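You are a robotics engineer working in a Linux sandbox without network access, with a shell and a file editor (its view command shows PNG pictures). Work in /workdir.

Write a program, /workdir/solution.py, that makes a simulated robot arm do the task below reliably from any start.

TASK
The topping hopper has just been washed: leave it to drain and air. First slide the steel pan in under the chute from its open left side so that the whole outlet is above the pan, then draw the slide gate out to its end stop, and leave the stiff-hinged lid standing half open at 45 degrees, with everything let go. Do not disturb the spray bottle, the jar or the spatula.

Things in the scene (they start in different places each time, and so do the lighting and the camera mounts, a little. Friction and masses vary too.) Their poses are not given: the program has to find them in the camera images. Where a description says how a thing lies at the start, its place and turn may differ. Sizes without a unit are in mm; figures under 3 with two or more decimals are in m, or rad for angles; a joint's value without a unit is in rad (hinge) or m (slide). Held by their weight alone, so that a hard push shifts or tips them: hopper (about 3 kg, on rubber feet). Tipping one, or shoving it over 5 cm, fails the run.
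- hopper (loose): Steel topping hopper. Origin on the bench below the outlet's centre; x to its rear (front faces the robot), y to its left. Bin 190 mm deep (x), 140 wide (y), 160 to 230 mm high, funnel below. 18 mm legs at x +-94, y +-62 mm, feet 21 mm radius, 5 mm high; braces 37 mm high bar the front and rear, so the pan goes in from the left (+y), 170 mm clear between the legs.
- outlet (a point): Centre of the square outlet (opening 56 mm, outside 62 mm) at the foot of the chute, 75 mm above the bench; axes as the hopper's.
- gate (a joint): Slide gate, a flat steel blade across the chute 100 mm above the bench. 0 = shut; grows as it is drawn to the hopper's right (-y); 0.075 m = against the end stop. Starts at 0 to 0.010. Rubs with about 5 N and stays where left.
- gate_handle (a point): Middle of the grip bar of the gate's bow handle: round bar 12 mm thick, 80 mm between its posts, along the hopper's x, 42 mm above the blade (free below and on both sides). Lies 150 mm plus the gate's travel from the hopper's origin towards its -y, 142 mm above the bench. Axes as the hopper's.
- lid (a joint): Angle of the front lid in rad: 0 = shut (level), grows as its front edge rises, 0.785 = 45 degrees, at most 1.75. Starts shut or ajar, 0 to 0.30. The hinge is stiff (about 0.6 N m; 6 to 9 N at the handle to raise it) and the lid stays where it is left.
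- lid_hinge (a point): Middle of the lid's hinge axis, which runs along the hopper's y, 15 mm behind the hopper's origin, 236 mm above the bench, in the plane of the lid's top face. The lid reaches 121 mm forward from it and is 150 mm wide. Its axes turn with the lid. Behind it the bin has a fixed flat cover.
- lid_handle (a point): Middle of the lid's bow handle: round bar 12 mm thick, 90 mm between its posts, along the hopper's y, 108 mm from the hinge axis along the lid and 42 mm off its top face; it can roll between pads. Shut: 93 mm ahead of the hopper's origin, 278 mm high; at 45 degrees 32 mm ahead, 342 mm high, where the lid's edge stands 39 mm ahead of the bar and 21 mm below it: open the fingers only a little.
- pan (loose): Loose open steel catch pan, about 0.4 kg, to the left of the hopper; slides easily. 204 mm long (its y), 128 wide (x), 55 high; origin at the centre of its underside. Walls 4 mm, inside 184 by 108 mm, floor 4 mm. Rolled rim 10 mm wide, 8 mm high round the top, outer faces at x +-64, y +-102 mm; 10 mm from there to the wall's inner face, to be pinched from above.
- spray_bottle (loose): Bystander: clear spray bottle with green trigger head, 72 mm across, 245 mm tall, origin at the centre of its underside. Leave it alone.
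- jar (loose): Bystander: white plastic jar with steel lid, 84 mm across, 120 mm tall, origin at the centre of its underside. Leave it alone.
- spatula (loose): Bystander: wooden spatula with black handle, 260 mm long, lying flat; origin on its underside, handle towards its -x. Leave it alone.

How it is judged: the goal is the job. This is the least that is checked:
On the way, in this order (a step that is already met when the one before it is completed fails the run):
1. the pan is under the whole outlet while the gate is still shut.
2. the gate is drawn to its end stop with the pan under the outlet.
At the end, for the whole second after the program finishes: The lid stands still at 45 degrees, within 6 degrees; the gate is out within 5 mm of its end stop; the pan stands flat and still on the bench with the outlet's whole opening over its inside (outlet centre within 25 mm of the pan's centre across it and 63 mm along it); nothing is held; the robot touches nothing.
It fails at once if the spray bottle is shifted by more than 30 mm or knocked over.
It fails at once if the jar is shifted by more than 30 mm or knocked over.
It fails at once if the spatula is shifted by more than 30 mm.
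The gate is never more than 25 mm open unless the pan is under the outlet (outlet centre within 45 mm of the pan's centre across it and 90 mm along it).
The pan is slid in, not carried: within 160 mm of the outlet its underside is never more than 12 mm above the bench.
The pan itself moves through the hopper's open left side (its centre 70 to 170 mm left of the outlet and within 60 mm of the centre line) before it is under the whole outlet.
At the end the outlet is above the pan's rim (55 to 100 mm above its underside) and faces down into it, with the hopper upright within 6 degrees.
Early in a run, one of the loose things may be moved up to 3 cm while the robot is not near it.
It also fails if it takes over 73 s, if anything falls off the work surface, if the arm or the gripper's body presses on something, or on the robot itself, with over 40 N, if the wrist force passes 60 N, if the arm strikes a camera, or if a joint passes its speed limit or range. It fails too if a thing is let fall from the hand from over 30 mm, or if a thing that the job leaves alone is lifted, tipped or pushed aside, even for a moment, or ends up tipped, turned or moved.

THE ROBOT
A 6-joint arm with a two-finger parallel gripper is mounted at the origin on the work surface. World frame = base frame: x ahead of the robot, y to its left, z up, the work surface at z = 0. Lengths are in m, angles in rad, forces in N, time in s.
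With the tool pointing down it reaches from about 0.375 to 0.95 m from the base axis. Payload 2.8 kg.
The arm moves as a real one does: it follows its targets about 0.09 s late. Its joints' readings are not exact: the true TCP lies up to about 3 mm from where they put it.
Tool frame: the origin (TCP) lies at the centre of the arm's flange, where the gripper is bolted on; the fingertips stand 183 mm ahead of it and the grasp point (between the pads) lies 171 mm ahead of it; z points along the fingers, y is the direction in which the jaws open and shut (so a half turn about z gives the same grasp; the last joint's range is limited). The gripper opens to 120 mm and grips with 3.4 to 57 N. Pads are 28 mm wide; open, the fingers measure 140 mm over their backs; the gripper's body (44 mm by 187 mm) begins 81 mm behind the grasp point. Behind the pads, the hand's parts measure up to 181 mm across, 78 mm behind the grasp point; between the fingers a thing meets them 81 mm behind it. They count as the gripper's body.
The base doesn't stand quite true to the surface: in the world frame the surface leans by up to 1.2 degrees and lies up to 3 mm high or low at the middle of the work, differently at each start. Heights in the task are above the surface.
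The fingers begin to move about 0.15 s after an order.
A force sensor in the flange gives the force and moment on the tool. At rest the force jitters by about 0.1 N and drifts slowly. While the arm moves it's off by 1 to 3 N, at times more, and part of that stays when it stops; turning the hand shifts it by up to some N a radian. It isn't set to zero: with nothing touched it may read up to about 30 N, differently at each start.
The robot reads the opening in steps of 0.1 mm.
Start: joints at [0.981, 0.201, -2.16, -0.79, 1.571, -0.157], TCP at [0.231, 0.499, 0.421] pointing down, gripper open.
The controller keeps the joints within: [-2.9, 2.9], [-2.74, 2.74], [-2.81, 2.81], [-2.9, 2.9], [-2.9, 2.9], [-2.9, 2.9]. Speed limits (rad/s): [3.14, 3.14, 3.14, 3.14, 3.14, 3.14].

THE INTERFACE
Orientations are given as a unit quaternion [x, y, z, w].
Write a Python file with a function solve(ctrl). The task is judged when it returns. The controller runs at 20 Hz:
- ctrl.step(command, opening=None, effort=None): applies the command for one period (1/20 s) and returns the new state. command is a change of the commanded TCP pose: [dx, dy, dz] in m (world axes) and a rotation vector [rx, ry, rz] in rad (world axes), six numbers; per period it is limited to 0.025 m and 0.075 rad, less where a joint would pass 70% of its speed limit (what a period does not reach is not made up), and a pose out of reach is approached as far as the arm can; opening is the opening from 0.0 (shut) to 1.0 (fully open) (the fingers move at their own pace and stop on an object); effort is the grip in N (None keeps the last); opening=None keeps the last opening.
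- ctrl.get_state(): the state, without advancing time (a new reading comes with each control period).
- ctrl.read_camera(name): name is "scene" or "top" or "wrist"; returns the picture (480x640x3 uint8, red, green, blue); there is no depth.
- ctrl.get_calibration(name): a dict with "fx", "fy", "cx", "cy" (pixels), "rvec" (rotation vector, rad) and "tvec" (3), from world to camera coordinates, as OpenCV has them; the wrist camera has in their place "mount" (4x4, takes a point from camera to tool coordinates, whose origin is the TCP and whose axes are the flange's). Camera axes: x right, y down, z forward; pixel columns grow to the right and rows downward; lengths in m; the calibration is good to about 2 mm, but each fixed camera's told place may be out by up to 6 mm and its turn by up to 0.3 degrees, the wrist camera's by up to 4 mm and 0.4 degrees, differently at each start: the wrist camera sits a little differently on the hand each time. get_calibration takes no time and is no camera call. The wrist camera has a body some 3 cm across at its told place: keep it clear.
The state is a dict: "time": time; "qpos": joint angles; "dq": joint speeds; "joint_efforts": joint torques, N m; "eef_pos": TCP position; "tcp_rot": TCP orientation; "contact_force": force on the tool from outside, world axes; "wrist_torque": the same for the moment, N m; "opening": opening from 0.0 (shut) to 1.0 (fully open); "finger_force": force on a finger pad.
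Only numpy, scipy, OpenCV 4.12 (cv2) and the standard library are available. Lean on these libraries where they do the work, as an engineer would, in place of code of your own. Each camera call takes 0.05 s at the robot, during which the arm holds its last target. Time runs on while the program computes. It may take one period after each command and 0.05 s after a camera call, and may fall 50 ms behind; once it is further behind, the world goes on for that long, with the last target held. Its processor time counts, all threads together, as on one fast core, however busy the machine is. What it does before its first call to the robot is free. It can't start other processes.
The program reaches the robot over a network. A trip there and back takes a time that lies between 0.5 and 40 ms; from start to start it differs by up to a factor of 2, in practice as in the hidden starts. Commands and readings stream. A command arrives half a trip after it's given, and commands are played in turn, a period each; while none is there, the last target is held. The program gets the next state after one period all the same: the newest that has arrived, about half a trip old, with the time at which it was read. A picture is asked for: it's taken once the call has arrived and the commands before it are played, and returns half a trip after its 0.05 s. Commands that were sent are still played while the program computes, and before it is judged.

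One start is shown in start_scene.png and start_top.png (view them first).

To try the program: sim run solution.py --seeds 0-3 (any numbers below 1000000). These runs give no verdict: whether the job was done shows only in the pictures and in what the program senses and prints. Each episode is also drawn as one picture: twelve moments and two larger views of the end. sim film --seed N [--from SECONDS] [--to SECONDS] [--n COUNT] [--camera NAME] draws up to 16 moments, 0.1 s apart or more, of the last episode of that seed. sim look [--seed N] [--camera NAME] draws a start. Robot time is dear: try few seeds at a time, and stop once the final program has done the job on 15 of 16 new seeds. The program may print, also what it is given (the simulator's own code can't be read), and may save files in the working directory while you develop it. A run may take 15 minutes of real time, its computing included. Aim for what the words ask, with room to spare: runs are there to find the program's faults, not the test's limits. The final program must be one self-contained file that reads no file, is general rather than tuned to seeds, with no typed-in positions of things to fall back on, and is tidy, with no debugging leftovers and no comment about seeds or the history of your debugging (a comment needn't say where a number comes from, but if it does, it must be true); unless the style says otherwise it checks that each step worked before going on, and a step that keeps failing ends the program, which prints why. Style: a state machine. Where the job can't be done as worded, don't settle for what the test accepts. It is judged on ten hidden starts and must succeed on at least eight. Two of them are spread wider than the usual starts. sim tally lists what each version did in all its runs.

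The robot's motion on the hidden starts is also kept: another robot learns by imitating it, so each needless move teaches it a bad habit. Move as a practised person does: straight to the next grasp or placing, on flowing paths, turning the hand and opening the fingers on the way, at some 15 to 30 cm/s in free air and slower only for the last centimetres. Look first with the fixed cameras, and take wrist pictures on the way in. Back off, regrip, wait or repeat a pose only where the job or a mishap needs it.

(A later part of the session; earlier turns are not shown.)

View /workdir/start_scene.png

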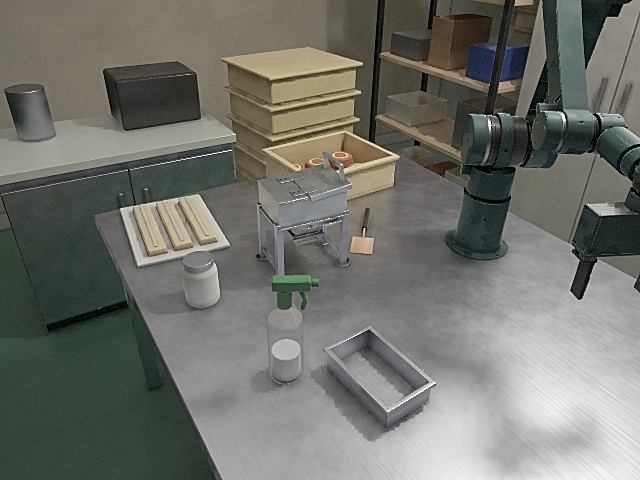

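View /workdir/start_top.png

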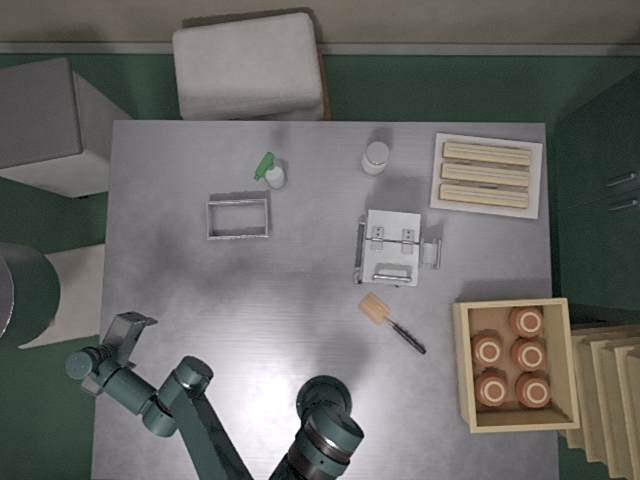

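```bash
cd /workdir; python3 insp.py 0 | cut -c1-170; cp a.png b.png; python3 insp.py 7 draw | cut -c1-170;  python3 insp.py 19 slide draw raise| cut -c1-170
```

View /workdir/a.png

```text
0.17 survey ['top', 'scene'] {'hopper': 0.58, 'lid': 0.58, 'gate': 0.62} dhop [-5.2  2.9 -0.8] dpan [0. 0. 0.] bench [ 2.  -0.2 -0.1] mnt [0. 0. 0.]
0.17 survey ['top', 'scene'] {'pan': 0.55} dhop [-2.3 -1.8 -0. ] dpan [5.3 3.4 0.1] bench [2.  0.1 0.4] mnt [0. 0. 0.]
0.17 survey ['top', 'scene'] {'bottle': 0.52} dhop [0.2 0.7 0. ] dpan [0.  0.7 0. ] bench [1.9 0.1 0.4] mnt [0. 0. 0.]
0.17 survey ['top', 'scene'] {'jar': 0.63} dhop [-0.2  0.4  0. ] dpan [-0.1  0.3 -0. ] bench [2.  0.1 0.4] mnt [0. 0. 0.]
0.17 survey ['wrist'] {'hand': 0.78} dhop [0. 0. 0.] dpan [0. 0. 0.] bench [2.  0.1 0.4] mnt [-0.9 -2.2  0.4]
1.75 grasp_pan ['wrist'] {'pan': 0.42} dhop [-0.2 -0.6  0. ] dpan [-0.9 -1.5  0.5] bench [2.3 0.1 0.4] mnt [-0.9 -2.2  0.4]
1.85 grasp_pan ['wrist'] {'pan': 0.26} dhop [ 0.  -0.1  0. ] dpan [-0.3  3.9 -1.3] bench [2.4 0.1 0.4] mnt [-0.9 -2.1  0.4]
2.22 grasp_pan ['wrist'] {'pan': 0.46} dhop [-0.2  0.1  0. ] dpan [-3.  -1.  -0.3] bench [2.6 0.2 0.4] mnt [-0.8 -2.2  0.4]
3.43 grasp_pan ['top', 'scene'] {'hopper': 0.57, 'lid': 0.57, 'gate': 0.65} dhop [ 0.1 -0.1  0.1] dpan [-0. -0. -0.] bench [2.9 0.2 0.4] mnt [-0.8 -2.2  0.4]
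3.43 grasp_pan ['top', 'scene'] {'bottle': 0.52} dhop [ 0.  -0.1  0. ] dpan [ 0. -0.  0.] bench [2.9 0.2 0.4] mnt [-0.8 -2.2  0.4]
3.43 grasp_pan ['top', 'scene'] {'jar': 0.62} dhop [0. 0. 0.] dpan [-0.  0.  0.] bench [2.9 0.2 0.4] mnt [-0.8 -2.2  0.4]
3.66 grasp_pan ['wrist'] {'pan': 0.47} dhop [0.1 0.2 0. ] dpan [ 1.2 -2.2 -0.6] bench [4.7 0.2 0.5] mnt [-0.8 -2.2  0.4]
4.97 slide_pan ['scene'] {'hopper': 0.5, 'lid': 0.52, 'gate': 0.28} dhop [ 5.2  5.1 -0. ] dpan [-0.  0. -0.] bench [4.5 0.1 0.5] mnt [-0.8 -2.1  0.4]
5.07 slide_pan ['scene'] {'hopper': 0.5, 'lid': 0.52, 'gate': 0.22} dhop [ 0.8  6.9 -2.7] dpan [-0.  0. -0.] bench [4.6 0.1 0.5] mnt [-0.8 -2.2  0.4]
5.12 slide_pan ['scene'] {'bottle': 0.51} dhop [0. 0. 0.] dpan [ 0. -0. -0.] bench [4.5 0.1 0.5] mnt [-0.8 -2.2  0.4]
5.17 slide_pan ['scene'] {'jar': 0.66} dhop [0. 0. 0.] dpan [-0. -0. -0.] bench [4.5 0.1 0.5] mnt [-0.8 -2.2  0.4]
7.83 grasp_gate ['wrist'] {'pan': 0.47, 'hopper': 0.46} dhop [ 1.   4.2 -0.1] dpan [-0.2 -0.7  0.2] bench [5.4 0.2 0.5] mnt [-0.7 -2.2  0.4]
10.49 grasp_gate ['wrist'] {'hopper': 0.56, 'lid': 0.69, 'gate': 0.46} dhop [ 0.6  2.5 -0.4] dpan [0.3 1.5 0.2] bench [3.3 0.1 0.7] mnt [-1.6 -1.9  0.5]
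10.90 grasp_gate ['wrist'] {'hopper': 0.58, 'lid': 0.65, 'gate': 0.45} dhop [0.3 3.  0.2] dpan [0.  0.8 0. ] bench [1.9 0.1 0.7] mnt [-1.6 -1.9  0.5]
14.21 grasp_lid ['wrist'] {'hopper': 0.56, 'lid': 0.0, 'gate': 0.66} dhop [0.3 0.5 0. ] dpan [-0.  0. -0.] bench [2.6 0.1 0.7] mnt [-1.6 -1.9  0.5]
15.47 grasp_lid ['wrist'] {'hopper': 0.5, 'lid': 0.53, 'gate': 0.57} dhop [-0.1  1.1 -0.4] dpan [ 0.   0.1 -0. ] bench [3.1 0.1 0.7] mnt [-1.6 -1.8  0.5]
15.94 grasp_lid ['wrist'] {'hopper': 0.56, 'lid': 0.51, 'gate': 0.0} dhop [-1.   0.5  0.3] dpan [-0.1 -0.   0. ] bench [1.8 0.1 0.7] mnt [-1.7 -1.9  0.5]
19.71 check_all ['scene', 'wrist'] {'hopper': 0.53, 'lid': 0.51, 'gate': 0.62} dhop [ 1.1 -1.5  0.5] dpan [ 0.5 -0.1  0. ] bench [3.1 0.1 0.7] mnt [-1.8 -1.9  0.5]
11.94 draw_gate v0.03 p [ 523.4 -191.7  142.4] e [0.1 1.  0.3] F [-1.9  4.   1.7] give [-0.1  0.   0. ] gap 11.4 ff 25
11.99 draw_gate v0.07 p [ 523.4 -191.7  142.4] e [0.7 2.6 0.3] F [-2.2  2.7  2.1] give [-0.2  0.1  0.1] gap 11.4 ff 25
12.04 draw_gate v0.10 p [ 523.3 -191.7  142.4] e [1.9 5.9 0.3] F [-1.6  3.2  2.7] give [-0.3  0.1  0.2] gap 11.4 ff 25
12.09 draw_gate v0.10 p [ 523.1 -192.2  142.4] e [ 3.3 10.2  0.2] F [-0.6  3.6  0.4] give [-0.4  0.1  0.2] gap 11.4 ff 25
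12.14 draw_gate v0.10 p [ 521.5 -195.8  142.3] e [ 3.3 11.3  0.2] F [ 6.4  6.1 -0.5] give [-0.1  0.   0.2] gap 11.4 ff 25
12.19 draw_gate v0.10 p [ 519.9 -200.3  142.2] e [ 3.  11.6  0.1] F [ 5.5  5.9 -0.1] give [ 0.  -0.   0.2] gap 11.4 ff 25
12.24 draw_gate v0.10 p [ 518.3 -205.1  142.1] e [ 2.9 11.7  0.1] F [5.  5.5 1.6] give [ 0.2 -0.1  0.2] gap 11.4 ff 25
12.29 draw_gate v0.10 p [ 516.7 -210.   142.1] e [ 2.7 11.6  0.1] F [ 6.   6.6 -1.2] give [ 0.4 -0.1  0.2] gap 11.4 ff 25
12.34 draw_gate v0.10 p [ 515.  -214.8  142. ] e [ 2.3 11.6  0. ] F [ 5.8  5.5 -3.1] give [ 0.6 -0.2  0. ] gap 11.4 ff 25
12.39 draw_gate v0.10 p [ 513.6 -219.4  141.8] e [ 2.2 11.8  0.1] F [ 3.8  6.3 -2.9] give [ 0.6 -0.2 -0.1] gap 11.4 ff 25
12.44 draw_gate v0.10 p [ 512.1 -224.1  141.7] e [ 2.2 11.8  0.1] F [1.5 7.1 0.1] give [ 0.6 -0.2 -0.1] gap 11.4 ff 25
12.49 draw_gate v0.10 p [ 510.5 -228.9  141.6] e [ 2.3 11.8  0.1] F [-0.4  6.9  2. ] give [ 0.5 -0.2 -0.1] gap 11.4 ff 25
12.54 draw_gate v0.10 p [ 509.  -233.6  141.5] e [ 2.4 11.8 -0. ] F [-0.6  7.6  3.5] give [ 0.4 -0.1  0.1] gap 11.4 ff 25
12.59 draw_gate v0.10 p [ 507.4 -238.4  141.4] e [ 2.5 11.8 -0.2] F [0.  7.4 2. ] give [ 0.3 -0.1  0.1] gap 11.4 ff 25
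12.64 draw_gate v0.08 p [ 505.9 -243.1  141.4] e [ 2.5 11.7 -0.3] F [1.3 6.9 0.2] give [ 0.3 -0.1  0.1] gap 11.4 ff 25
12.69 draw_gate v0.06 p [ 504.4 -247.7  141.3] e [ 2.3 10.9 -0.3] F [ 3.4  7.3 -0.6] give [ 0.3 -0.1  0.1] gap 11.4 ff 25
12.74 draw_gate v0.04 p [ 503.1 -251.6  141.2] e [ 2.   9.9 -0.4] F [ 2.7  7.  -0.8] give [ 0.3 -0.1  0.1] gap 11.4 ff 25
12.79 draw_gate v0.03 p [ 502.1 -254.7  141.2] e [ 1.7  9.  -0.4] F [ 3.   6.4 -1.1] give [ 0.3 -0.1  0.1] gap 11.4 ff 25
12.84 draw_gate v0.02 p [ 501.4 -256.9  141.1] e [ 1.4  8.1 -0.4] F [ 2.5  5.4 -0.9] give [ 0.3 -0.1  0.1] gap 11.4 ff 25
12.89 draw_gate v0.01 p [ 501.  -258.3  141.1] e [ 1.2  7.5 -0.4] F [ 2.5  5.9 -0.9] give [ 0.3 -0.1  0.1] gap 11.4 ff 25
12.94 draw_gate v0.01 p [ 500.9 -258.6  141.1] e [ 1.3  7.9 -0.5] F [ 2.7  5.6 -0.4] give [ 0.3 -0.1  0.1] gap 11.4 ff 25
12.99 draw_gate v0.01 p [ 500.9 -258.6  141. ] e [ 1.6  8.6 -0.5] F [2.7 7.2 0.1] give [ 0.3 -0.1  0.1] gap 11.4 ff 25
13.04 draw_gate v0.00 p [ 500.8 -258.6  141. ] e [ 1.8  9.3 -0.5] F [ 3.6  9.1 -0.5] give [ 0.3 -0.1  0.1] gap 11.4 ff 25
0.17 survey ['top', 'scene'] {'hopper': 0.55, 'lid': 0.69, 'gate': 0.71} dhop [-1.2  1.6  0.2] dpan [0. 0. 0.] bench [ 0.1  0.  -0.5] mnt [0. 0. 0.]
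0.17 survey ['top', 'scene'] {'pan': 0.64} dhop [-1.9 -0.9  0. ] dpan [0.6 0.4 1.2] bench [0.1 0.1 0. ] mnt [0. 0. 0.]
0.17 survey ['top', 'scene'] {'bottle': 0.53} dhop [-0.7  0.5 -0. ] dpan [-0.7  0.4 -0. ] bench [0.2 0.1 0. ] mnt [0. 0. 0.]
0.17 survey ['top', 'scene'] {'jar': 0.57} dhop [ 0.5 -0.2  0. ] dpan [ 0.4 -0.2  0. ] bench [0.  0.1 0. ] mnt [0. 0. 0.]
0.17 survey ['wrist'] {'hand': 0.82} dhop [0. 0. 0.] dpan [0. 0. 0.] bench [0.  0.1 0. ] mnt [1.2 0.2 0.2]
1.49 grasp_pan ['wrist'] {'pan': 0.55} dhop [ 2.7  0.5 -0. ] dpan [6.2 0.3 0.8] bench [1.4 0.3 0.1] mnt [1.7 0.3 0.2]
1.54 grasp_pan ['wrist'] {'pan': 0.55} dhop [0.7 0.2 0. ] dpan [-2.2  2.3  0.9] bench [1.3 0.3 0.1] mnt [1.6 0.3 0.2]
1.95 grasp_pan ['wrist'] {'pan': 0.53} dhop [ 0.9  0.4 -0. ] dpan [ 2.8 -0.7 -1.1] bench [2.6 0.4 0.2] mnt [1.8 0.3 0.3]
2.05 grasp_pan ['wrist'] {'pan': 0.52} dhop [ 0.3  0.5 -0. ] dpan [7.7 1.4 1.5] bench [2.6 0.3 0.2] mnt [1.9 0.3 0.3]
3.17 grasp_pan ['top', 'scene'] {'hopper': 0.54, 'lid': 0.68, 'gate': 0.71} dhop [ 0.1  0.6 -0. ] dpan [ 0.  -0.1 -0. ] bench [2.8 0.4 0.2] mnt [1.8 0.3 0.2]
3.17 grasp_pan ['top', 'scene'] {'bottle': 0.54} dhop [ 0.  0. -0.] dpan [0. 0. 0.] bench [2.8 0.4 0.2] mnt [1.8 0.3 0.2]
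3.17 grasp_pan ['top', 'scene'] {'jar': 0.57} dhop [ 0.1 -0.   0. ] dpan [ 0. -0.  0.] bench [2.7 0.4 0.2] mnt [1.8 0.3 0.2]
3.38 grasp_pan ['wrist'] {'pan': 0.47} dhop [ 0.1  0.7 -0. ] dpan [ 4.6 -1.  -0.9] bench [4.7 0.4 0.3] mnt [1.7 0.3 0.2]
4.64 slide_pan ['scene'] {'hopper': 0.52, 'lid': 0.57, 'gate': 0.0} dhop [ 0.5  0.9 -0.2] dpan [-0. -0. -0.] bench [4.7 0.4 0.3] mnt [1.7 0.3 0.2]
4.69 slide_pan ['scene'] {'bottle': 0.53} dhop [ 0.  0. -0.] dpan [-0.  0. -0.] bench [4.7 0.4 0.3] mnt [1.7 0.3 0.2]
4.74 slide_pan ['scene'] {'jar': 0.59} dhop [0. 0. 0.] dpan [-0. -0. -0.] bench [4.7 0.4 0.3] mnt [1.7 0.3 0.2]
7.51 grasp_gate ['wrist'] {'pan': 0.53, 'hopper': 0.43} dhop [ 3.4 -0.1  0. ] dpan [-6.4  4.   0.7] bench [5.5 0.4 0.3] mnt [1.7 0.2 0.2]
10.18 grasp_gate ['wrist'] {'hopper': 0.44, 'lid': 0.45, 'gate': 0.67} dhop [-1.7 -1.9 -0.5] dpan [-0.8 -0.7  0.1] bench [4.2 0.4 0.4] mnt [1.5 0.4 0.3]
10.64 grasp_gate ['wrist'] {'hopper': 0.47, 'lid': 0.55, 'gate': 0.54} dhop [-1.3  0.9  0.3] dpan [-0.3  0.3  0. ] bench [1.6 0.4 0.4] mnt [1.4 0.5 0.3]
13.85 grasp_lid ['wrist'] {'hopper': 0.48, 'lid': 0.0, 'gate': 0.6} dhop [ 0.1  0.7 -0.3] dpan [0.1 0.1 0. ] bench [2.3 0.4 0.4] mnt [1.4 0.5 0.3]
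15.11 grasp_lid ['wrist'] {'hopper': 0.56, 'lid': 0.76, 'gate': 0.63} dhop [ 0.8  1.9 -0.6] dpan [ 0.1  0.2 -0. ] bench [2.2 0.4 0.4] mnt [1.4 0.5 0.3]
15.52 grasp_lid ['wrist'] {'hopper': 0.56, 'lid': 0.76, 'gate': 0.0} dhop [0.6 0.3 0.3] dpan [0. 0. 0.] bench [1.4 0.4 0.4] mnt [1.4 0.5 0.3]
19.28 check_all ['scene', 'wrist'] {'hopper': 0.5, 'lid': 0.59, 'gate': 0.0} dhop [ 0.4 -0.4  0.5] dpan [-0.1  0.3 -0. ] bench [2.6 0.4 0.4] mnt [1.4 0.5 0.3]
3.46 slide_pan v0.03 p [407.  454.3  48.1] e [-0.8  0.1 -0.6] F [-0.6  1.8 -3. ] give [ 0.   0.  -0.4] gap 10.6 ff 25
3.51 slide_pan v0.07 p [406.9 454.3  48.1] e [-1.6  1.6 -0.2] F [-0.   1.  -3.4] give [ 0.   0.  -0.8] gap 10.6 ff 25
3.56 slide_pan v0.10 p [407.5 453.5  48.2] e [-2.6  4.   0.3] F [-0.3  0.7 -2.6] give [ 0.   0.  -1.1] gap 10.7 ff 25
3.61 slide_pan v0.14 p [409.4 450.4  48.4] e [-2.9  5.7  0.7] F [-0.9  2.6 -3.2] give [ 0.   0.  -1.5] gap 10.6 ff 25
3.66 slide_pan v0.17 p [411.9 445.7  48.4] e [-3.5  7.2  1.1] F [ 0.3  2.7 -2.7] give [ 0.   0.  -1.8] gap 10.7 ff 25
3.71 slide_pan v0.18 p [415.  439.6  48.4] e [-4.1  9.   1.4] F [-0.8  2.  -3.9] give [ 0.   0.  -2.2] gap 10.7 ff 25
3.76 slide_pan v0.18 p [418.9 431.9  48.2] e [-4.2  9.4  1.6] F [-1.6  3.2 -2.4] give [ 0.   0.  -2.5] gap 10.7 ff 25
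3.81 slide_pan v0.18 p [423.2 423.5  48.1] e [-3.8  9.1  1.8] F [-1.2  2.  -1.7] give [ 0.   0.  -2.8] gap 10.7 ff 25
3.86 slide_pan v0.18 p [427.4 415.6  48.1] e [-3.5  9.3  2. ] F [-0.3  2.1 -1. ] give [ 0.  0. -3.] gap 10.7 ff 25
3.91 slide_pan v0.18 p [431.6 407.6  48.1] e [-3.4  9.3  2.2] F [-1.5  2.1 -1.3] give [ 0.   0.  -3.2] gap 10.7 ff 25
3.96 slide_pan v0.18 p [435.7 399.6  48.1] e [-3.2  9.4  2.4] F [-0.9  1.4 -0.3] give [ 0.   0.  -3.3] gap 10.7 ff 25
4.01 slide_pan v0.18 p [439.9 391.5  48.1] e [-3.   9.4  2.4] F [-2.4  2.3  0.5] give [ 0.   0.  -3.3] gap 10.7 ff 25
4.06 slide_pan v0.18 p [444.  383.5  48.1] e [-3.   9.5  2.5] F [-1.8  1.2  0.4] give [ 0.   0.  -3.4] gap 10.7 ff 25
4.11 slide_pan v0.18 p [448.  375.5  48. ] e [-2.9  9.5  2.5] F [-0.9  1.5 -0.2] give [ 0.   0.  -3.5] gap 10.7 ff 25
4.16 slide_pan v0.18 p [452.1 367.5  48. ] e [-2.8  9.5  2.6] F [-0.8  0.5 -0.4] give [ 0.   0.  -3.6] gap 10.7 ff 25
4.21 slide_pan v0.18 p [456.2 359.4  48. ] e [-2.7  9.5  2.7] F [-1.4  2.4  2.1] give [ 0.   0.  -3.6] gap 10.7 ff 25
4.26 slide_pan v0.18 p [460.3 351.4  48. ] e [-2.7  9.5  2.6] F [-0.9  2.6  0.9] give [ 0.   0.  -3.6] gap 10.7 ff 25
4.31 slide_pan v0.18 p [464.4 343.3  48. ] e [-2.6  9.5  2.6] F [-1.5  1.8  1.6] give [ 0.   0.  -3.6] gap 10.7 ff 25
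4.42 slide_pan v0.18 p [472.4 326.6  48. ] e [1.4 0.9 2.5] F [-0.9  2.   1.5] give [ 0.   0.  -3.6] gap 10.7 ff 25
4.47 slide_pan v0.18 p [473.6 325.2  48. ] e [-1.5  7.5  2.6] F [ 1.5 -1.6  4.7] give [ 0.   0.  -3.6] gap 10.7 ff 25
4.52 slide_pan v0.18 p [476.1 319.7  48. ] e [-2.9 10.   2.6] F [-2.9  4.6 -0.6] give [ 0.   0.  -3.8] gap 10.7 ff 25
4.57 slide_pan v0.18 p [480.7 310.7  48. ] e [-2.4  9.1  2.7] F [-2.5  4.1 -1.1] give [ 0.  0. -4.] gap 10.7 ff 25
4.62 slide_pan v0.17 p [484.7 302.   48. ] e [-2.3  8.3  2.8] F [ 0.4  0.8 -1.9] give [ 0.   0.  -4.2] gap 10.7 ff 25
4.67 slide_pan v0.16 p [488.7 294.6  47.9] e [-2.1  8.3  3. ] F [-0.   1.5  0.8] give [ 0.   0.  -4.2] gap 10.7 ff 25
4.72 slide_pan v0.16 p [492.7 286.9  47.9] e [-1.7  7.9  3. ] F [0.3 1.9 0.7] give [ 0.   0.  -4.3] gap 10.7 ff 25
4.77 slide_pan v0.15 p [496.5 279.5  47.9] e [-1.4  7.5  3. ] F [-1.2  0.7  1.8] give [ 0.   0.  -4.3] gap 10.7 ff 25
4.82 slide_pan v0.15 p [500.  272.5  47.9] e [-1.3  7.4  3. ] F [-1.   1.2  0. ] give [ 0.   0.  -4.4] gap 10.7 ff 25
4.87 slide_pan v0.14 p [503.4 265.6  47.9] e [-1.1  7.1  3. ] F [-1.2  0.6  0.6] give [ 0.   0.  -4.4] gap 10.7 ff 25
4.92 slide_pan v0.13 p [506.6 258.9  47.8] e [-0.9  6.6  3. ] F [-1.4  1.2  0.1] give [ 0.   0.  -4.5] gap 10.7 ff 25
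4.97 slide_pan v0.12 p [509.6 252.8  47.8] e [-0.7  6.2  3.1] F [-1.1  0.8  1.4] give [ 0.   0.  -4.5] gap 10.7 ff 25
5.02 slide_pan v0.12 p [512.4 247.   47.8] e [-0.6  6.   3. ] F [-0.4  1.7  0.1] give [ 0.   0.  -4.6] gap 10.7 ff 25
5.07 slide_pan v0.11 p [514.9 241.4  47.8] e [-0.5  5.7  3. ] F [-1.3  1.9  0.8] give [ 0.   0.  -4.6] gap 10.7 ff 25
5.12 slide_pan v0.11 p [517.4 236.   47.7] e [-0.5  5.5  3. ] F [-0.5  1.5  2.5] give [ 0.   0.  -4.6] gap 10.7 ff 25
5.17 slide_pan v0.11 p [519.7 230.7  47.7] e [-0.6  5.3  3. ] F [-1.2  1.8  5.6] give [ 0.   0.  -4.6] gap 10.7 ff 25
5.22 slide_pan v0.11 p [522.1 225.6  47.7] e [-0.6  5.2  2.9] F [-0.6  1.8  5.5] give [ 0.   0.  -4.6] gap 10.7 ff 25
5.27 slide_pan v0.11 p [524.4 220.5  47.6] e [-0.6  5.1  2.9] F [-1.9  2.3  6.2] give [ 0.   0.  -4.6] gap 10.7 ff 25
5.32 slide_pan v0.11 p [526.5 215.3  47.6] e [-0.8  5.   2.8] F [-0.7  2.2  6. ] give [ 0.   0.  -4.6] gap 10.7 ff 25
5.37 slide_pan v0.11 p [528.6 210.3  47.6] e [-1.   4.9  2.8] F [-0.7  1.7  7.8] give [ 0.   0.  -4.4] gap 10.7 ff 25
5.42 slide_pan v0.11 p [530.5 205.1  47.5] e [-1.4  4.8  2.6] F [-0.5  2.5  5.7] give [ 0.   0.  -4.4] gap 10.7 ff 25
5.47 slide_pan v0.11 p [532.5 200.   47.5] e [-1.8  4.7  2.5] F [-0.4  1.9  6.2] give [ 0.   0.  -4.4] gap 10.7 ff 25
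5.52 slide_pan v0.11 p [534.3 194.6  47.4] e [-2.2  4.3  2.4] F [-1.1  2.7  6.8] give [ 0.   0.  -4.3] gap 10.6 ff 25
5.57 slide_pan v0.11 p [536.1 189.3  47.3] e [-2.7  3.9  2.2] F [-0.8  3.3 12.7] give [ 0.   0.  -3.9] gap 10.6 ff 25
5.62 slide_pan v0.11 p [538.3 184.3  47.3] e [-2.9  3.9  1.8] F [-2.5  4.1 16.4] give [ 0.   0.  -3.4] gap 10.6 ff 25
5.67 slide_pan v0.11 p [540.4 179.4  47.3] e [-3.1  4.   1.3] F [-2.1  3.8 15.5] give [ 0.  0. -3.] gap 10.6 ff 25
5.72 slide_pan v0.11 p [542.5 174.6  47.2] e [-3.3  4.2  0.8] F [-1.9  3.1 15. ] give [ 0.   0.  -2.5] gap 10.6 ff 25
5.77 slide_pan v0.10 p [544.7 169.9  47.2] e [-3.3  4.1  0.2] F [ 1.3  4.3 13. ] give [ 0.   0.  -2.1] gap 10.6 ff 25
5.82 slide_pan v0.09 p [546.7 165.4  47.1] e [-3.2  3.7 -0.3] F [ 1.2  3.  10.6] give [ 0.   0.  -1.6] gap 10.6 ff 25
5.87 slide_pan v0.09 p [548.4 161.4  47.1] e [-3.2  3.4 -0.7] F [1.  3.2 9.9] give [ 0.   0.  -1.3] gap 10.6 ff 25
5.92 slide_pan v0.08 p [550.  157.8  47.1] e [-3.2  3.1 -1.1] F [1.9 4.2 7.1] give [ 0.   0.  -1.2] gap 10.6 ff 25
5.97 slide_pan v0.07 p [551.5 154.5  47. ] e [-3.2  2.8 -1.2] F [2.4 4.3 5.3] give [ 0.   0.  -1.2] gap 10.6 ff 26
6.02 slide_pan v0.07 p [552.8 151.5  47. ] e [-3.1  2.5 -1.3] F [4.  3.2 3.9] give [ 0.   0.  -1.2] gap 10.6 ff 26
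6.07 slide_pan v0.07 p [554.1 148.7  47. ] e [-3.   2.3 -1.3] F [5.2 3.5 2.7] give [ 0.   0.  -1.2] gap 10.6 ff 26
6.12 slide_pan v0.07 p [555.3 146.2  46.9] e [-2.9  2.1 -1.3] F [5.1 4.  3. ] give [ 0.   0.  -1.2] gap 10.6 ff 26
6.17 slide_pan v0.08 p [556.4 143.7  46.9] e [-2.9  2.  -1.4] F [6.1 3.2 2.2] give [ 0.   0.  -1.2] gap 10.6 ff 26
6.22 slide_pan v0.09 p [557.5 141.3  46.9] e [-3.   2.3 -1.4] F [6.1 3.3 2.6] give [ 0.   0.  -1.2] gap 10.6 ff 26
6.27 slide_pan v0.09 p [558.7 138.7  46.9] e [-3.1  2.5 -1.4] F [5.  3.4 3.2] give [ 0.   0.  -1.2] gap 10.6 ff 26
6.32 slide_pan v0.09 p [560.1 135.8  46.8] e [-3.1  2.6 -1.5] F [5.5 4.1 3. ] give [ 0.   0.  -1.2] gap 10.6 ff 26
6.37 slide_pan v0.09 p [561.4 132.9  46.8] e [-3.   2.6 -1.5] F [5.8 2.3 4. ] give [ 0.   0.  -1.2] gap 10.6 ff 26
6.42 slide_pan v0.10 p [562.7 129.9  46.8] e [-3.   2.6 -1.5] F [6.9 2.7 4.2] give [ 0.   0.  -1.2] gap 10.6 ff 26
6.47 slide_pan v0.10 p [564.  126.8  46.7] e [-3.   2.7 -1.6] F [6.1 2.8 3. ] give [ 0.   0.  -1.2] gap 10.6 ff 25
6.52 slide_pan v0.11 p [565.3 123.5  46.7] e [-3.   2.7 -1.6] F [6.3 2.8 3.5] give [ 0.   0.  -1.2] gap 10.6 ff 25
6.57 slide_pan v0.11 p [566.6 120.2  46.7] e [-3.   2.8 -1.6] F [4.8 3.  4.1] give [ 0.   0.  -1.2] gap 10.4 ff 25
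6.62 slide_pan v0.11 p [567.8 116.7  46.7] e [-3.   2.9 -1.7] F [4.7 3.4 4.6] give [ 0.   0.  -1.2] gap 10.4 ff 25
6.67 slide_pan v0.11 p [568.9 113.2  46.7] e [-2.9  2.8 -1.7] F [6.4 2.  4.2] give [ 0.   0.  -1.2] gap 10.4 ff 25
6.72 slide_pan v0.11 p [569.9 109.6  46.6] e [-2.9  2.6 -1.7] F [6.  1.8 4. ] give [ 0.   0.  -1.2] gap 10.4 ff 25
6.77 slide_pan v0.11 p [570.8 106.1  46.6] e [-2.8  2.5 -1.7] F [4.5 2.9 4.7] give [ 0.   0.  -1.2] gap 10.4 ff 25
6.82 slide_pan v0.11 p [571.5 102.7  46.6] e [-2.9  2.2 -1.8] F [4.5 2.1 5.9] give [ 0.   0.  -1.2] gap 10.4 ff 25
6.87 slide_pan v0.11 p [572.1  99.3  46.6] e [-2.9  1.9 -1.8] F [3.1 2.2 6.9] give [ 0.   0.  -1.1] gap 10.6 ff 25
6.92 slide_pan v0.11 p [572.5  96.1  46.5] e [-3.1  1.6 -1.9] F [1.2 3.1 7.1] give [ 0.  0. -1.] gap 10.6 ff 25
6.97 slide_pan v0.11 p [572.8  93.   46.5] e [-3.2  1.3 -2.1] F [0.8 2.5 8.4] give [ 0.   0.  -0.8] gap 10.6 ff 25
7.02 slide_pan v0.11 p [573.2  90.1  46.4] e [-3.4  0.9 -2.3] F [1.5 1.5 7.2] give [ 0.   0.  -0.7] gap 10.6 ff 25
7.07 slide_pan v0.11 p [573.6  87.7  46.4] e [-3.6  0.7 -2.5] F [1.  2.2 7.7] give [ 0.   0.  -0.5] gap 10.6 ff 25
7.12 slide_pan v0.11 p [574.1  85.6  46.4] e [-3.8  0.3 -2.6] F [0.9 1.3 7.5] give [ 0.   0.  -0.4] gap 10.6 ff 25
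7.17 slide_pan v0.11 p [574.6  83.7  46.3] e [-4.   0.  -2.8] F [-0.4  1.8  7.9] give [ 0.   0.  -0.2] gap 10.6 ff 25
7.22 slide_pan v0.10 p [575.3  82.1  46.3] e [-4.2 -0.3 -3. ] F [-0.4  1.7  7.6] give [ 0.   0.  -0.1] gap 10.6 ff 25
7.27 slide_pan v0.08 p [576.   80.8  46.3] e [-4.4 -0.5 -3.2] F [0.  1.4 7.3] give [0. 0. 0.] gap 10.6 ff 25
7.32 slide_pan v0.06 p [576.9  79.8  46.3] e [-4.4 -0.5 -3.3] F [0.4 0.3 6.3] give [0.  0.  0.1] gap 10.6 ff 25
7.37 slide_pan v0.04 p [577.6  78.9  46.3] e [-2.6  1.2 -3.3] F [-0.2  0.4  4.9] give [0.  0.  0.1] gap 10.6 ff 25
7.42 slide_pan v0.01 p [577.1  77.   46.3] e [-1.5  0.8 -3.3] F [0.9 1.5 2.1] give [0.  0.  0.1] gap 10.6 ff 25
12.65 draw_gate v0.03 p [ 524.2 -170.8  140.8] e [0.4 1.6 0.7] F [-3.4  4.   5.2] give [-0.3  0.1  0.3] gap 11.4 ff 25
12.70 draw_gate v0.07 p [ 524.2 -170.8  140.7] e [1.4 3.  0.3] F [-4.1  3.5  4.6] give [-0.6  0.3  0.6] gap 11.4 ff 25
12.75 draw_gate v0.10 p [ 524.1 -170.7  140.8] e [3.3 6.  0.1] F [-4.   3.7  5.2] give [-0.9  0.4  0.9] gap 11.4 ff 25
12.80 draw_gate v0.10 p [ 523.7 -171.6  140.7] e [ 5.4  9.5 -0.3] F [-2.8  4.3  3.3] give [-1.1  0.6  1.1] gap 11.4 ff 25
12.85 draw_gate v0.10 p [ 521.7 -175.5  140.7] e [ 5.9  9.9 -0.4] F [1.3 7.5 4.7] give [-1.2  0.6  1.4] gap 11.4 ff 25
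12.90 draw_gate v0.10 p [ 519.4 -179.7  140.7] e [ 5.9 10.1 -0.7] F [4.9 5.  0.9] give [-1.1  0.6  1.4] gap 11.4 ff 25
12.95 draw_gate v0.10 p [ 516.6 -183.3  140.6] e [ 5.4 11.  -0.8] F [7.5 2.7 0.3] give [-0.8  0.4  1.4] gap 11.4 ff 25
13.00 draw_gate v0.10 p [ 514.3 -187.1  140.5] e [ 5.  11.8 -0.8] F [7.5 3.6 1. ] give [-0.5  0.2  1.4] gap 11.4 ff 25
13.05 draw_gate v0.10 p [ 512.1 -191.1  140.4] e [ 4.7 12.4 -0.9] F [7.5 2.4 2.4] give [-0.2  0.1  1.5] gap 11.4 ff 25
13.10 draw_gate v0.10 p [ 510.  -195.4  140.2] e [ 4.6 12.7 -1.1] F [6.4 4.2 3.7] give [ 0.  -0.   1.7] gap 11.4 ff 25
13.15 draw_gate v0.10 p [ 507.8 -199.8  140.1] e [ 4.5 12.9 -1.4] F [4.6 5.4 5.4] give [ 0. -0.  2.] gap 11.4 ff 25
13.20 draw_gate v0.10 p [ 505.6 -204.3  140. ] e [ 4.5 12.9 -1.8] F [4.1 6.  5.8] give [ 0.  -0.   2.4] gap 11.4 ff 25
13.25 draw_gate v0.09 p [ 503.3 -208.9  140.1] e [ 4.5 12.8 -2.1] F [5.2 4.8 5.2] give [ 0.1 -0.1  2.7] gap 11.4 ff 25
13.30 draw_gate v0.07 p [ 501.  -213.4  140.1] e [ 4.1 12.3 -2.4] F [5.3 4.6 3.6] give [ 0.2 -0.1  2.9] gap 11.4 ff 25
13.35 draw_gate v0.05 p [ 498.8 -217.5  140. ] e [ 3.5 11.4 -2.6] F [ 6.4  3.4 -0.4] give [ 0.4 -0.2  2.9] gap 11.4 ff 25
13.40 draw_gate v0.04 p [ 497.2 -220.7  140. ] e [ 2.8 10.7 -2.7] F [ 5.7  3.5 -0.4] give [ 0.6 -0.3  2.9] gap 11.4 ff 25
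13.45 draw_gate v0.02 p [ 496.  -223.   139.9] e [ 2.3  9.9 -2.7] F [4.7 3.1 0. ] give [ 0.7 -0.4  2.9] gap 11.4 ff 25
13.50 draw_gate v0.01 p [ 495.3 -224.6  139.8] e [ 1.9  9.4 -2.8] F [4.6 3.6 1.7] give [ 0.8 -0.4  2.9] gap 11.4 ff 25
13.55 draw_gate v0.01 p [ 494.8 -225.6  139.8] e [ 1.7  9.1 -2.8] F [3.1 4.2 2.3] give [ 0.8 -0.4  3. ] gap 11.4 ff 25
13.60 draw_gate v0.01 p [ 494.5 -226.2  139.8] e [ 1.7  9.1 -2.9] F [1.9 4.7 2.9] give [ 0.8 -0.4  3.1] gap 11.4 ff 25
13.65 draw_gate v0.01 p [ 494.2 -226.9  139.8] e [ 1.7  9.2 -3. ] F [1.4 4.3 2.5] give [ 0.8 -0.4  3.2] gap 11.4 ff 25
13.70 draw_gate v0.01 p [ 493.8 -227.6  139.8] e [ 1.7  9.2 -3.1] F [2.7 4.2 2.1] give [ 0.8 -0.4  3.3] gap 11.4 ff 25
13.75 draw_gate v0.01 p [ 493.5 -228.2  139.8] e [ 1.7  9.2 -3.1] F [3.  3.8 1.5] give [ 0.8 -0.4  3.3] gap 11.4 ff 25
13.80 draw_gate v0.01 p [ 493.1 -228.9  139.8] e [ 1.7  9.2 -3.1] F [3.2 4.1 0.7] give [ 0.8 -0.4  3.3] gap 11.4 ff 25
13.85 draw_gate v0.01 p [ 492.9 -229.3  139.8] e [ 1.8  9.5 -3.1] F [3.5 4.  0.3] give [ 0.8 -0.4  3.3] gap 11.4 ff 25
13.90 draw_gate v0.01 p [ 492.9 -229.3  139.8] e [ 2.2 10.1 -3.1] F [ 5.7  5.1 -0.1] give [ 0.9 -0.5  3.3] gap 11.4 ff 25
13.95 draw_gate v0.00 p [ 492.7 -229.4  139.7] e [ 2.2 10.8 -3.2] F [ 6.4  6.5 -0.4] give [ 1.  -0.5  3.3] gap 11.4 ff 25
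17.78 raise_lid v0.03 p [515.   10.6 287.1] e [-0.4  0.3 -0.2] F [ 1.4 -0.7 -1.3] give [ 0. -0. -0.] gap 11.3 ff 35
17.83 raise_lid v0.07 p [515.   10.6 287.1] e [-0.7  0.5 -0.9] F [ 3.3 -1.1 -2.8] give [ 0.2 -0.1 -0.1] gap 11.3 ff 35
17.88 raise_lid v0.08 p [514.9  10.6 287. ] e [-1.6  0.9 -2.4] F [ 3.2 -0.4 -1.4] give [ 0.4 -0.2 -0.2] gap 11.3 ff 35
17.93 raise_lid v0.10 p [514.8  10.8 286.2] e [-2.8  1.6 -4.8] F [0.9 2.8 4.7] give [ 0.3 -0.2 -0.2] gap 11.3 ff 35
17.98 raise_lid v0.12 p [514.7  10.8 286.1] e [-3.8  2.1 -7.1] F [-8.1  4.1 10.4] give [-0.1  0.   0. ] gap 11.3 ff 35
18.03 raise_lid v0.15 p [514.6  10.6 286.2] e [-4.9  2.6 -9.8] F [-6.5  4.7  5.2] give [-0.4  0.2  0.2] gap 11.3 ff 35
18.08 raise_lid v0.15 p [515.1  10.2 287.6] e [ -5.8   2.8 -11.7] F [ 1.4  4.1 -3.9] give [-0.4  0.2  0.2] gap 11.3 ff 35
18.13 raise_lid v0.15 p [516.7   9.5 290.7] e [ -6.    3.1 -11.5] F [ 1.6  4.1 -5.5] give [-0.4  0.2  0.2] gap 11.3 ff 35
18.18 raise_lid v0.15 p [518.4   8.7 294.1] e [ -6.2   3.3 -11. ] F [ 0.   4.7 -4.4] give [-0.4  0.2  0.2] gap 11.3 ff 35
18.23 raise_lid v0.15 p [520.4   7.  298.6] e [-6.1  2.7 -9.4] F [ 0.5  4.6 -5.7] give [-0.4  0.2  0.2] gap 11.3 ff 35
18.28 raise_lid v0.15 p [522.6   5.3 302.8] e [-5.9  2.  -8. ] F [  2.6   1.8 -10.2] give [-0.  0. -0.] gap 11.3 ff 35
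18.33 raise_lid v0.15 p [524.6   4.7 305.6] e [-6.4  2.7 -7.7] F [ 2.2  1.7 -9.3] give [ 0.3 -0.1 -0.3] gap 11.3 ff 35
18.38 raise_lid v0.15 p [526.8   4.1 308.1] e [-6.8  3.5 -7.6] F [ 1.1  4.2 -8. ] give [ 0.4 -0.2 -0.4] gap 11.3 ff 35
18.43 raise_lid v0.15 p [528.9   3.3 310.6] e [-7.   3.9 -7.4] F [-2.3  6.1 -5.3] give [ 0.4 -0.2 -0.4] gap 11.3 ff 35
18.48 raise_lid v0.15 p [531.5   2.  313.3] e [-6.8  3.8 -7.3] F [-6.6  6.2 -0.6] give [ 0.2 -0.1 -0.2] gap 11.3 ff 35
18.53 raise_lid v0.15 p [534.    0.6 316. ] e [-6.3  3.6 -7.2] F [-7.1  6.5 -0.7] give [-0.1  0.1  0.1] gap 11.3 ff 35
18.58 raise_lid v0.15 p [536.3  -0.6 318.6] e [-6.2  3.6 -7.2] F [-6.8  5.1 -0.1] give [-0.4  0.2  0.4] gap 11.3 ff 35
18.63 raise_lid v0.15 p [538.4  -1.6 321.2] e [-6.4  3.7 -7.2] F [-5.8  5.1 -0.5] give [-0.6  0.3  0.6] gap 11.3 ff 35
18.68 raise_lid v0.15 p [540.8  -2.8 323.7] e [-6.5  3.8 -7. ] F [-6.8  5.5  0.3] give [-0.8  0.4  0.9] gap 11.3 ff 35
18.73 raise_lid v0.15 p [543.2  -4.  326.2] e [-6.4  3.8 -6.9] F [-7.1  6.6  0.4] give [-1.1  0.6  1.3] gap 11.3 ff 35
18.78 raise_lid v0.15 p [545.7  -5.3 328.5] e [-6.3  3.8 -6.9] F [-7.3  5.9  1.2] give [-1.3  0.7  1.6] gap 11.3 ff 35
18.83 raise_lid v0.15 p [548.3  -6.6 330.7] e [-6.3  3.8 -6.8] F [-7.7  7.1 -0.1] give [-1.5  0.8  1.9] gap 11.3 ff 35
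18.88 raise_lid v0.13 p [550.9  -8.  332.8] e [-6.2  3.9 -6.8] F [-6.3  6.5  0.3] give [-1.7  0.9  2.2] gap 11.3 ff 35
18.93 raise_lid v0.11 p [553.7  -9.4 334.8] e [-5.8  3.7 -6.6] F [-5.5  7.  -0.5] give [-1.8  0.9  2.4] gap 11.3 ff 35
18.98 raise_lid v0.09 p [556.4 -10.7 336.6] e [-5.3  3.5 -6.2] F [-6.9  7.2  0.7] give [-2.   1.   2.7] gap 11.3 ff 35
19.03 raise_lid v0.07 p [558.6 -11.9 338. ] e [-4.6  3.2 -6. ] F [-6.1  6.6  2.3] give [-2.2  1.1  3.1] gap 11.3 ff 35
19.08 raise_lid v0.06 p [560.4 -12.8 339.1] e [-4.1  2.9 -6. ] F [-5.   6.2  1.8] give [-2.3  1.2  3.4] gap 11.3 ff 35
19.13 raise_lid v0.04 p [561.8 -13.5 339.9] e [-3.7  2.7 -6. ] F [-5.4  6.2  1.5] give [-2.4  1.3  3.6] gap 11.3 ff 35
19.18 raise_lid v0.04 p [562.8 -14.  340.5] e [-3.4  2.6 -6.1] F [-4.8  6.4  0.4] give [-2.5  1.3  3.8] gap 11.3 ff 35
19.23 raise_lid v0.04 p [563.5 -14.4 340.9] e [-3.3  2.5 -6.1] F [-4.1  6.3 -0.8] give [-2.5  1.3  3.8] gap 11.3 ff 35
19.28 raise_lid v0.04 p [564.1 -14.7 341.2] e [-3.4  2.6 -6.2] F [-3.2  6.5 -2.3] give [-2.5  1.3  3.8] gap 11.3 ff 35
19.33 raise_lid v0.04 p [564.7 -15.  341.6] e [-3.5  2.6 -6.1] F [-3.1  6.8 -2.6] give [-2.5  1.3  3.8] gap 11.3 ff 35
19.38 raise_lid v0.00 p [565.4 -15.3 341.9] e [-3.5  2.7 -6.1] F [-3.6  7.  -2.9] give [-2.5  1.3  3.8] gap 11.3 ff 35
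0.17 survey ['top', 'scene'] {'hopper': 0.67, 'lid': 0.74, 'gate': 0.71} dhop [-2.9 -1.4  0.7] dpan [0. 0. 0.] bench [ 0.   0.2 -0.2] mnt [0. 0. 0.]
0.17 survey ['top', 'scene'] {'pan': 0.58} dhop [-1.  -0.1 -0. ] dpan [0.3 0.5 1.5] bench [-0.3  0.4 -0. ] mnt [0. 0. 0.]
0.17 survey ['top', 'scene'] {'bottle': 0.6} dhop [-0.6 -0.1  0. ] dpan [-0.5 -0.1 -0. ] bench [-0.3  0.4  0. ] mnt [0. 0. 0.]
0.17 survey ['top', 'scene'] {'jar': 0.64} dhop [0.2 0.2 0. ] dpan [ 0.2  0.1 -0. ] bench [-0.4  0.4  0. ] mnt [0. 0. 0.]
0.17 survey ['wrist'] {'hand': 0.78} dhop [0. 0. 0.] dpan [0. 0. 0.] bench [-0.4  0.4  0. ] mnt [ 2.4 -1.1 -0.1]
1.41 grasp_pan ['wrist'] {'pan': 0.51} dhop [-3.1 -1.1  0. ] dpan [-8.6 -1.7  0.2] bench [ 0.4  0.3 -0.1] mnt [ 2.4 -0.9 -0. ]
1.46 grasp_pan ['wrist'] {'pan': 0.5} dhop [-0.2 -0.4 -0. ] dpan [-1.3  1.9  0.1] bench [ 0.4  0.4 -0. ] mnt [ 2.5 -0.9 -0. ]
1.87 grasp_pan ['wrist'] {'pan': 0.62} dhop [-1.1 -0.5  0. ] dpan [-8.7 -3.1 -0.3] bench [ 0.5  0.4 -0.1] mnt [ 2.4 -0.9 -0. ]
1.92 grasp_pan ['wrist'] {'pan': 0.62} dhop [0.5 0.3 0. ] dpan [-5.8 -6.1 -0.3] bench [ 0.4  0.5 -0. ] mnt [ 2.4 -0.9 -0. ]
3.08 grasp_pan ['top', 'scene'] {'hopper': 0.67, 'lid': 0.73, 'gate': 0.68} dhop [-0.1 -0.1 -0.1] dpan [-0. -0. -0.] bench [ 0.5  0.4 -0.1] mnt [ 2.4 -0.9 -0. ]
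3.08 grasp_pan ['top', 'scene'] {'bottle': 0.6} dhop [ 0. -0.  0.] dpan [0. 0. 0.] bench [ 0.5  0.4 -0.1] mnt [ 2.5 -0.9 -0. ]
3.08 grasp_pan ['top', 'scene'] {'jar': 0.66} dhop [0. 0. 0.] dpan [0. 0. 0.] bench [ 0.5  0.4 -0.1] mnt [ 2.4 -0.9 -0. ]
3.28 grasp_pan ['wrist'] {'pan': 0.44} dhop [0.1 0.8 0. ] dpan [ 2.9 -1.9 -0.5] bench [2.2 0.4 0.1] mnt [ 2.3 -1.1 -0.1]
4.52 slide_pan ['scene'] {'hopper': 0.68, 'lid': 0.73, 'gate': 0.0} dhop [ 0.1  0.2 -0. ] dpan [-0. -0. -0.] bench [2.3 0.4 0. ] mnt [ 2.3 -1.1 -0.1]
4.52 slide_pan ['scene'] {'bottle': 0.66} dhop [0. 0. 0.] dpan [-0.  0. -0.] bench [2.3 0.4 0. ] mnt [ 2.3 -1.1 -0.1]
4.57 slide_pan ['scene'] {'jar': 0.74} dhop [0. 0. 0.] dpan [0. 0. 0.] bench [2.2 0.4 0.1] mnt [ 2.3 -1.1 -0.1]
8.22 grasp_gate ['wrist'] {'pan': 0.42, 'hopper': 0.4} dhop [3.6 0.  0. ] dpan [-4.8  3.1  0.6] bench [2.9 0.5 0. ] mnt [ 2.3 -1.1 -0.1]
10.83 grasp_gate ['wrist'] {'hopper': 0.43, 'lid': 0.35, 'gate': 0.5} dhop [ 0.2 -0.7 -0.7] dpan [ 0.1 -0.3  0. ] bench [1.3 0.5 0.1] mnt [ 2.3 -1.1 -0.1]
11.35 grasp_gate ['wrist'] {'hopper': 0.47, 'lid': 0.47, 'gate': 0.44} dhop [0.5 0.3 0.1] dpan [0.2 0.1 0. ] bench [-1.3  0.5  0.1] mnt [ 2.3 -1.1 -0.1]
14.77 grasp_lid ['wrist'] {'hopper': 0.45, 'lid': 0.0, 'gate': 0.5} dhop [-0.3 -1.1 -0.2] dpan [-0.  -0.1  0. ] bench [-0.1  0.5  0.1] mnt [ 2.2 -1.1 -0.1]
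16.07 grasp_lid ['wrist'] {'hopper': 0.51, 'lid': 0.54, 'gate': 0.67} dhop [-0.9  0.3 -0.8] dpan [0. 0. 0.] bench [-0.1  0.6  0.1] mnt [ 2.1 -1.  -0.1]
16.53 grasp_lid ['wrist'] {'hopper': 0.46, 'lid': 0.58, 'gate': 0.0} dhop [-0.3 -0.7  0.4] dpan [-0.  -0.1  0. ] bench [-1.   0.6  0.1] mnt [ 2.  -1.  -0.1]
20.45 check_all ['scene', 'wrist'] {'hopper': 0.61, 'lid': 0.59, 'gate': 0.0} dhop [-1.5 -0.7  1. ] dpan [ 1.  -0.4  0.1] bench [1.1 0.6 0.1] mnt [ 1.8 -1.  -0.1]
```

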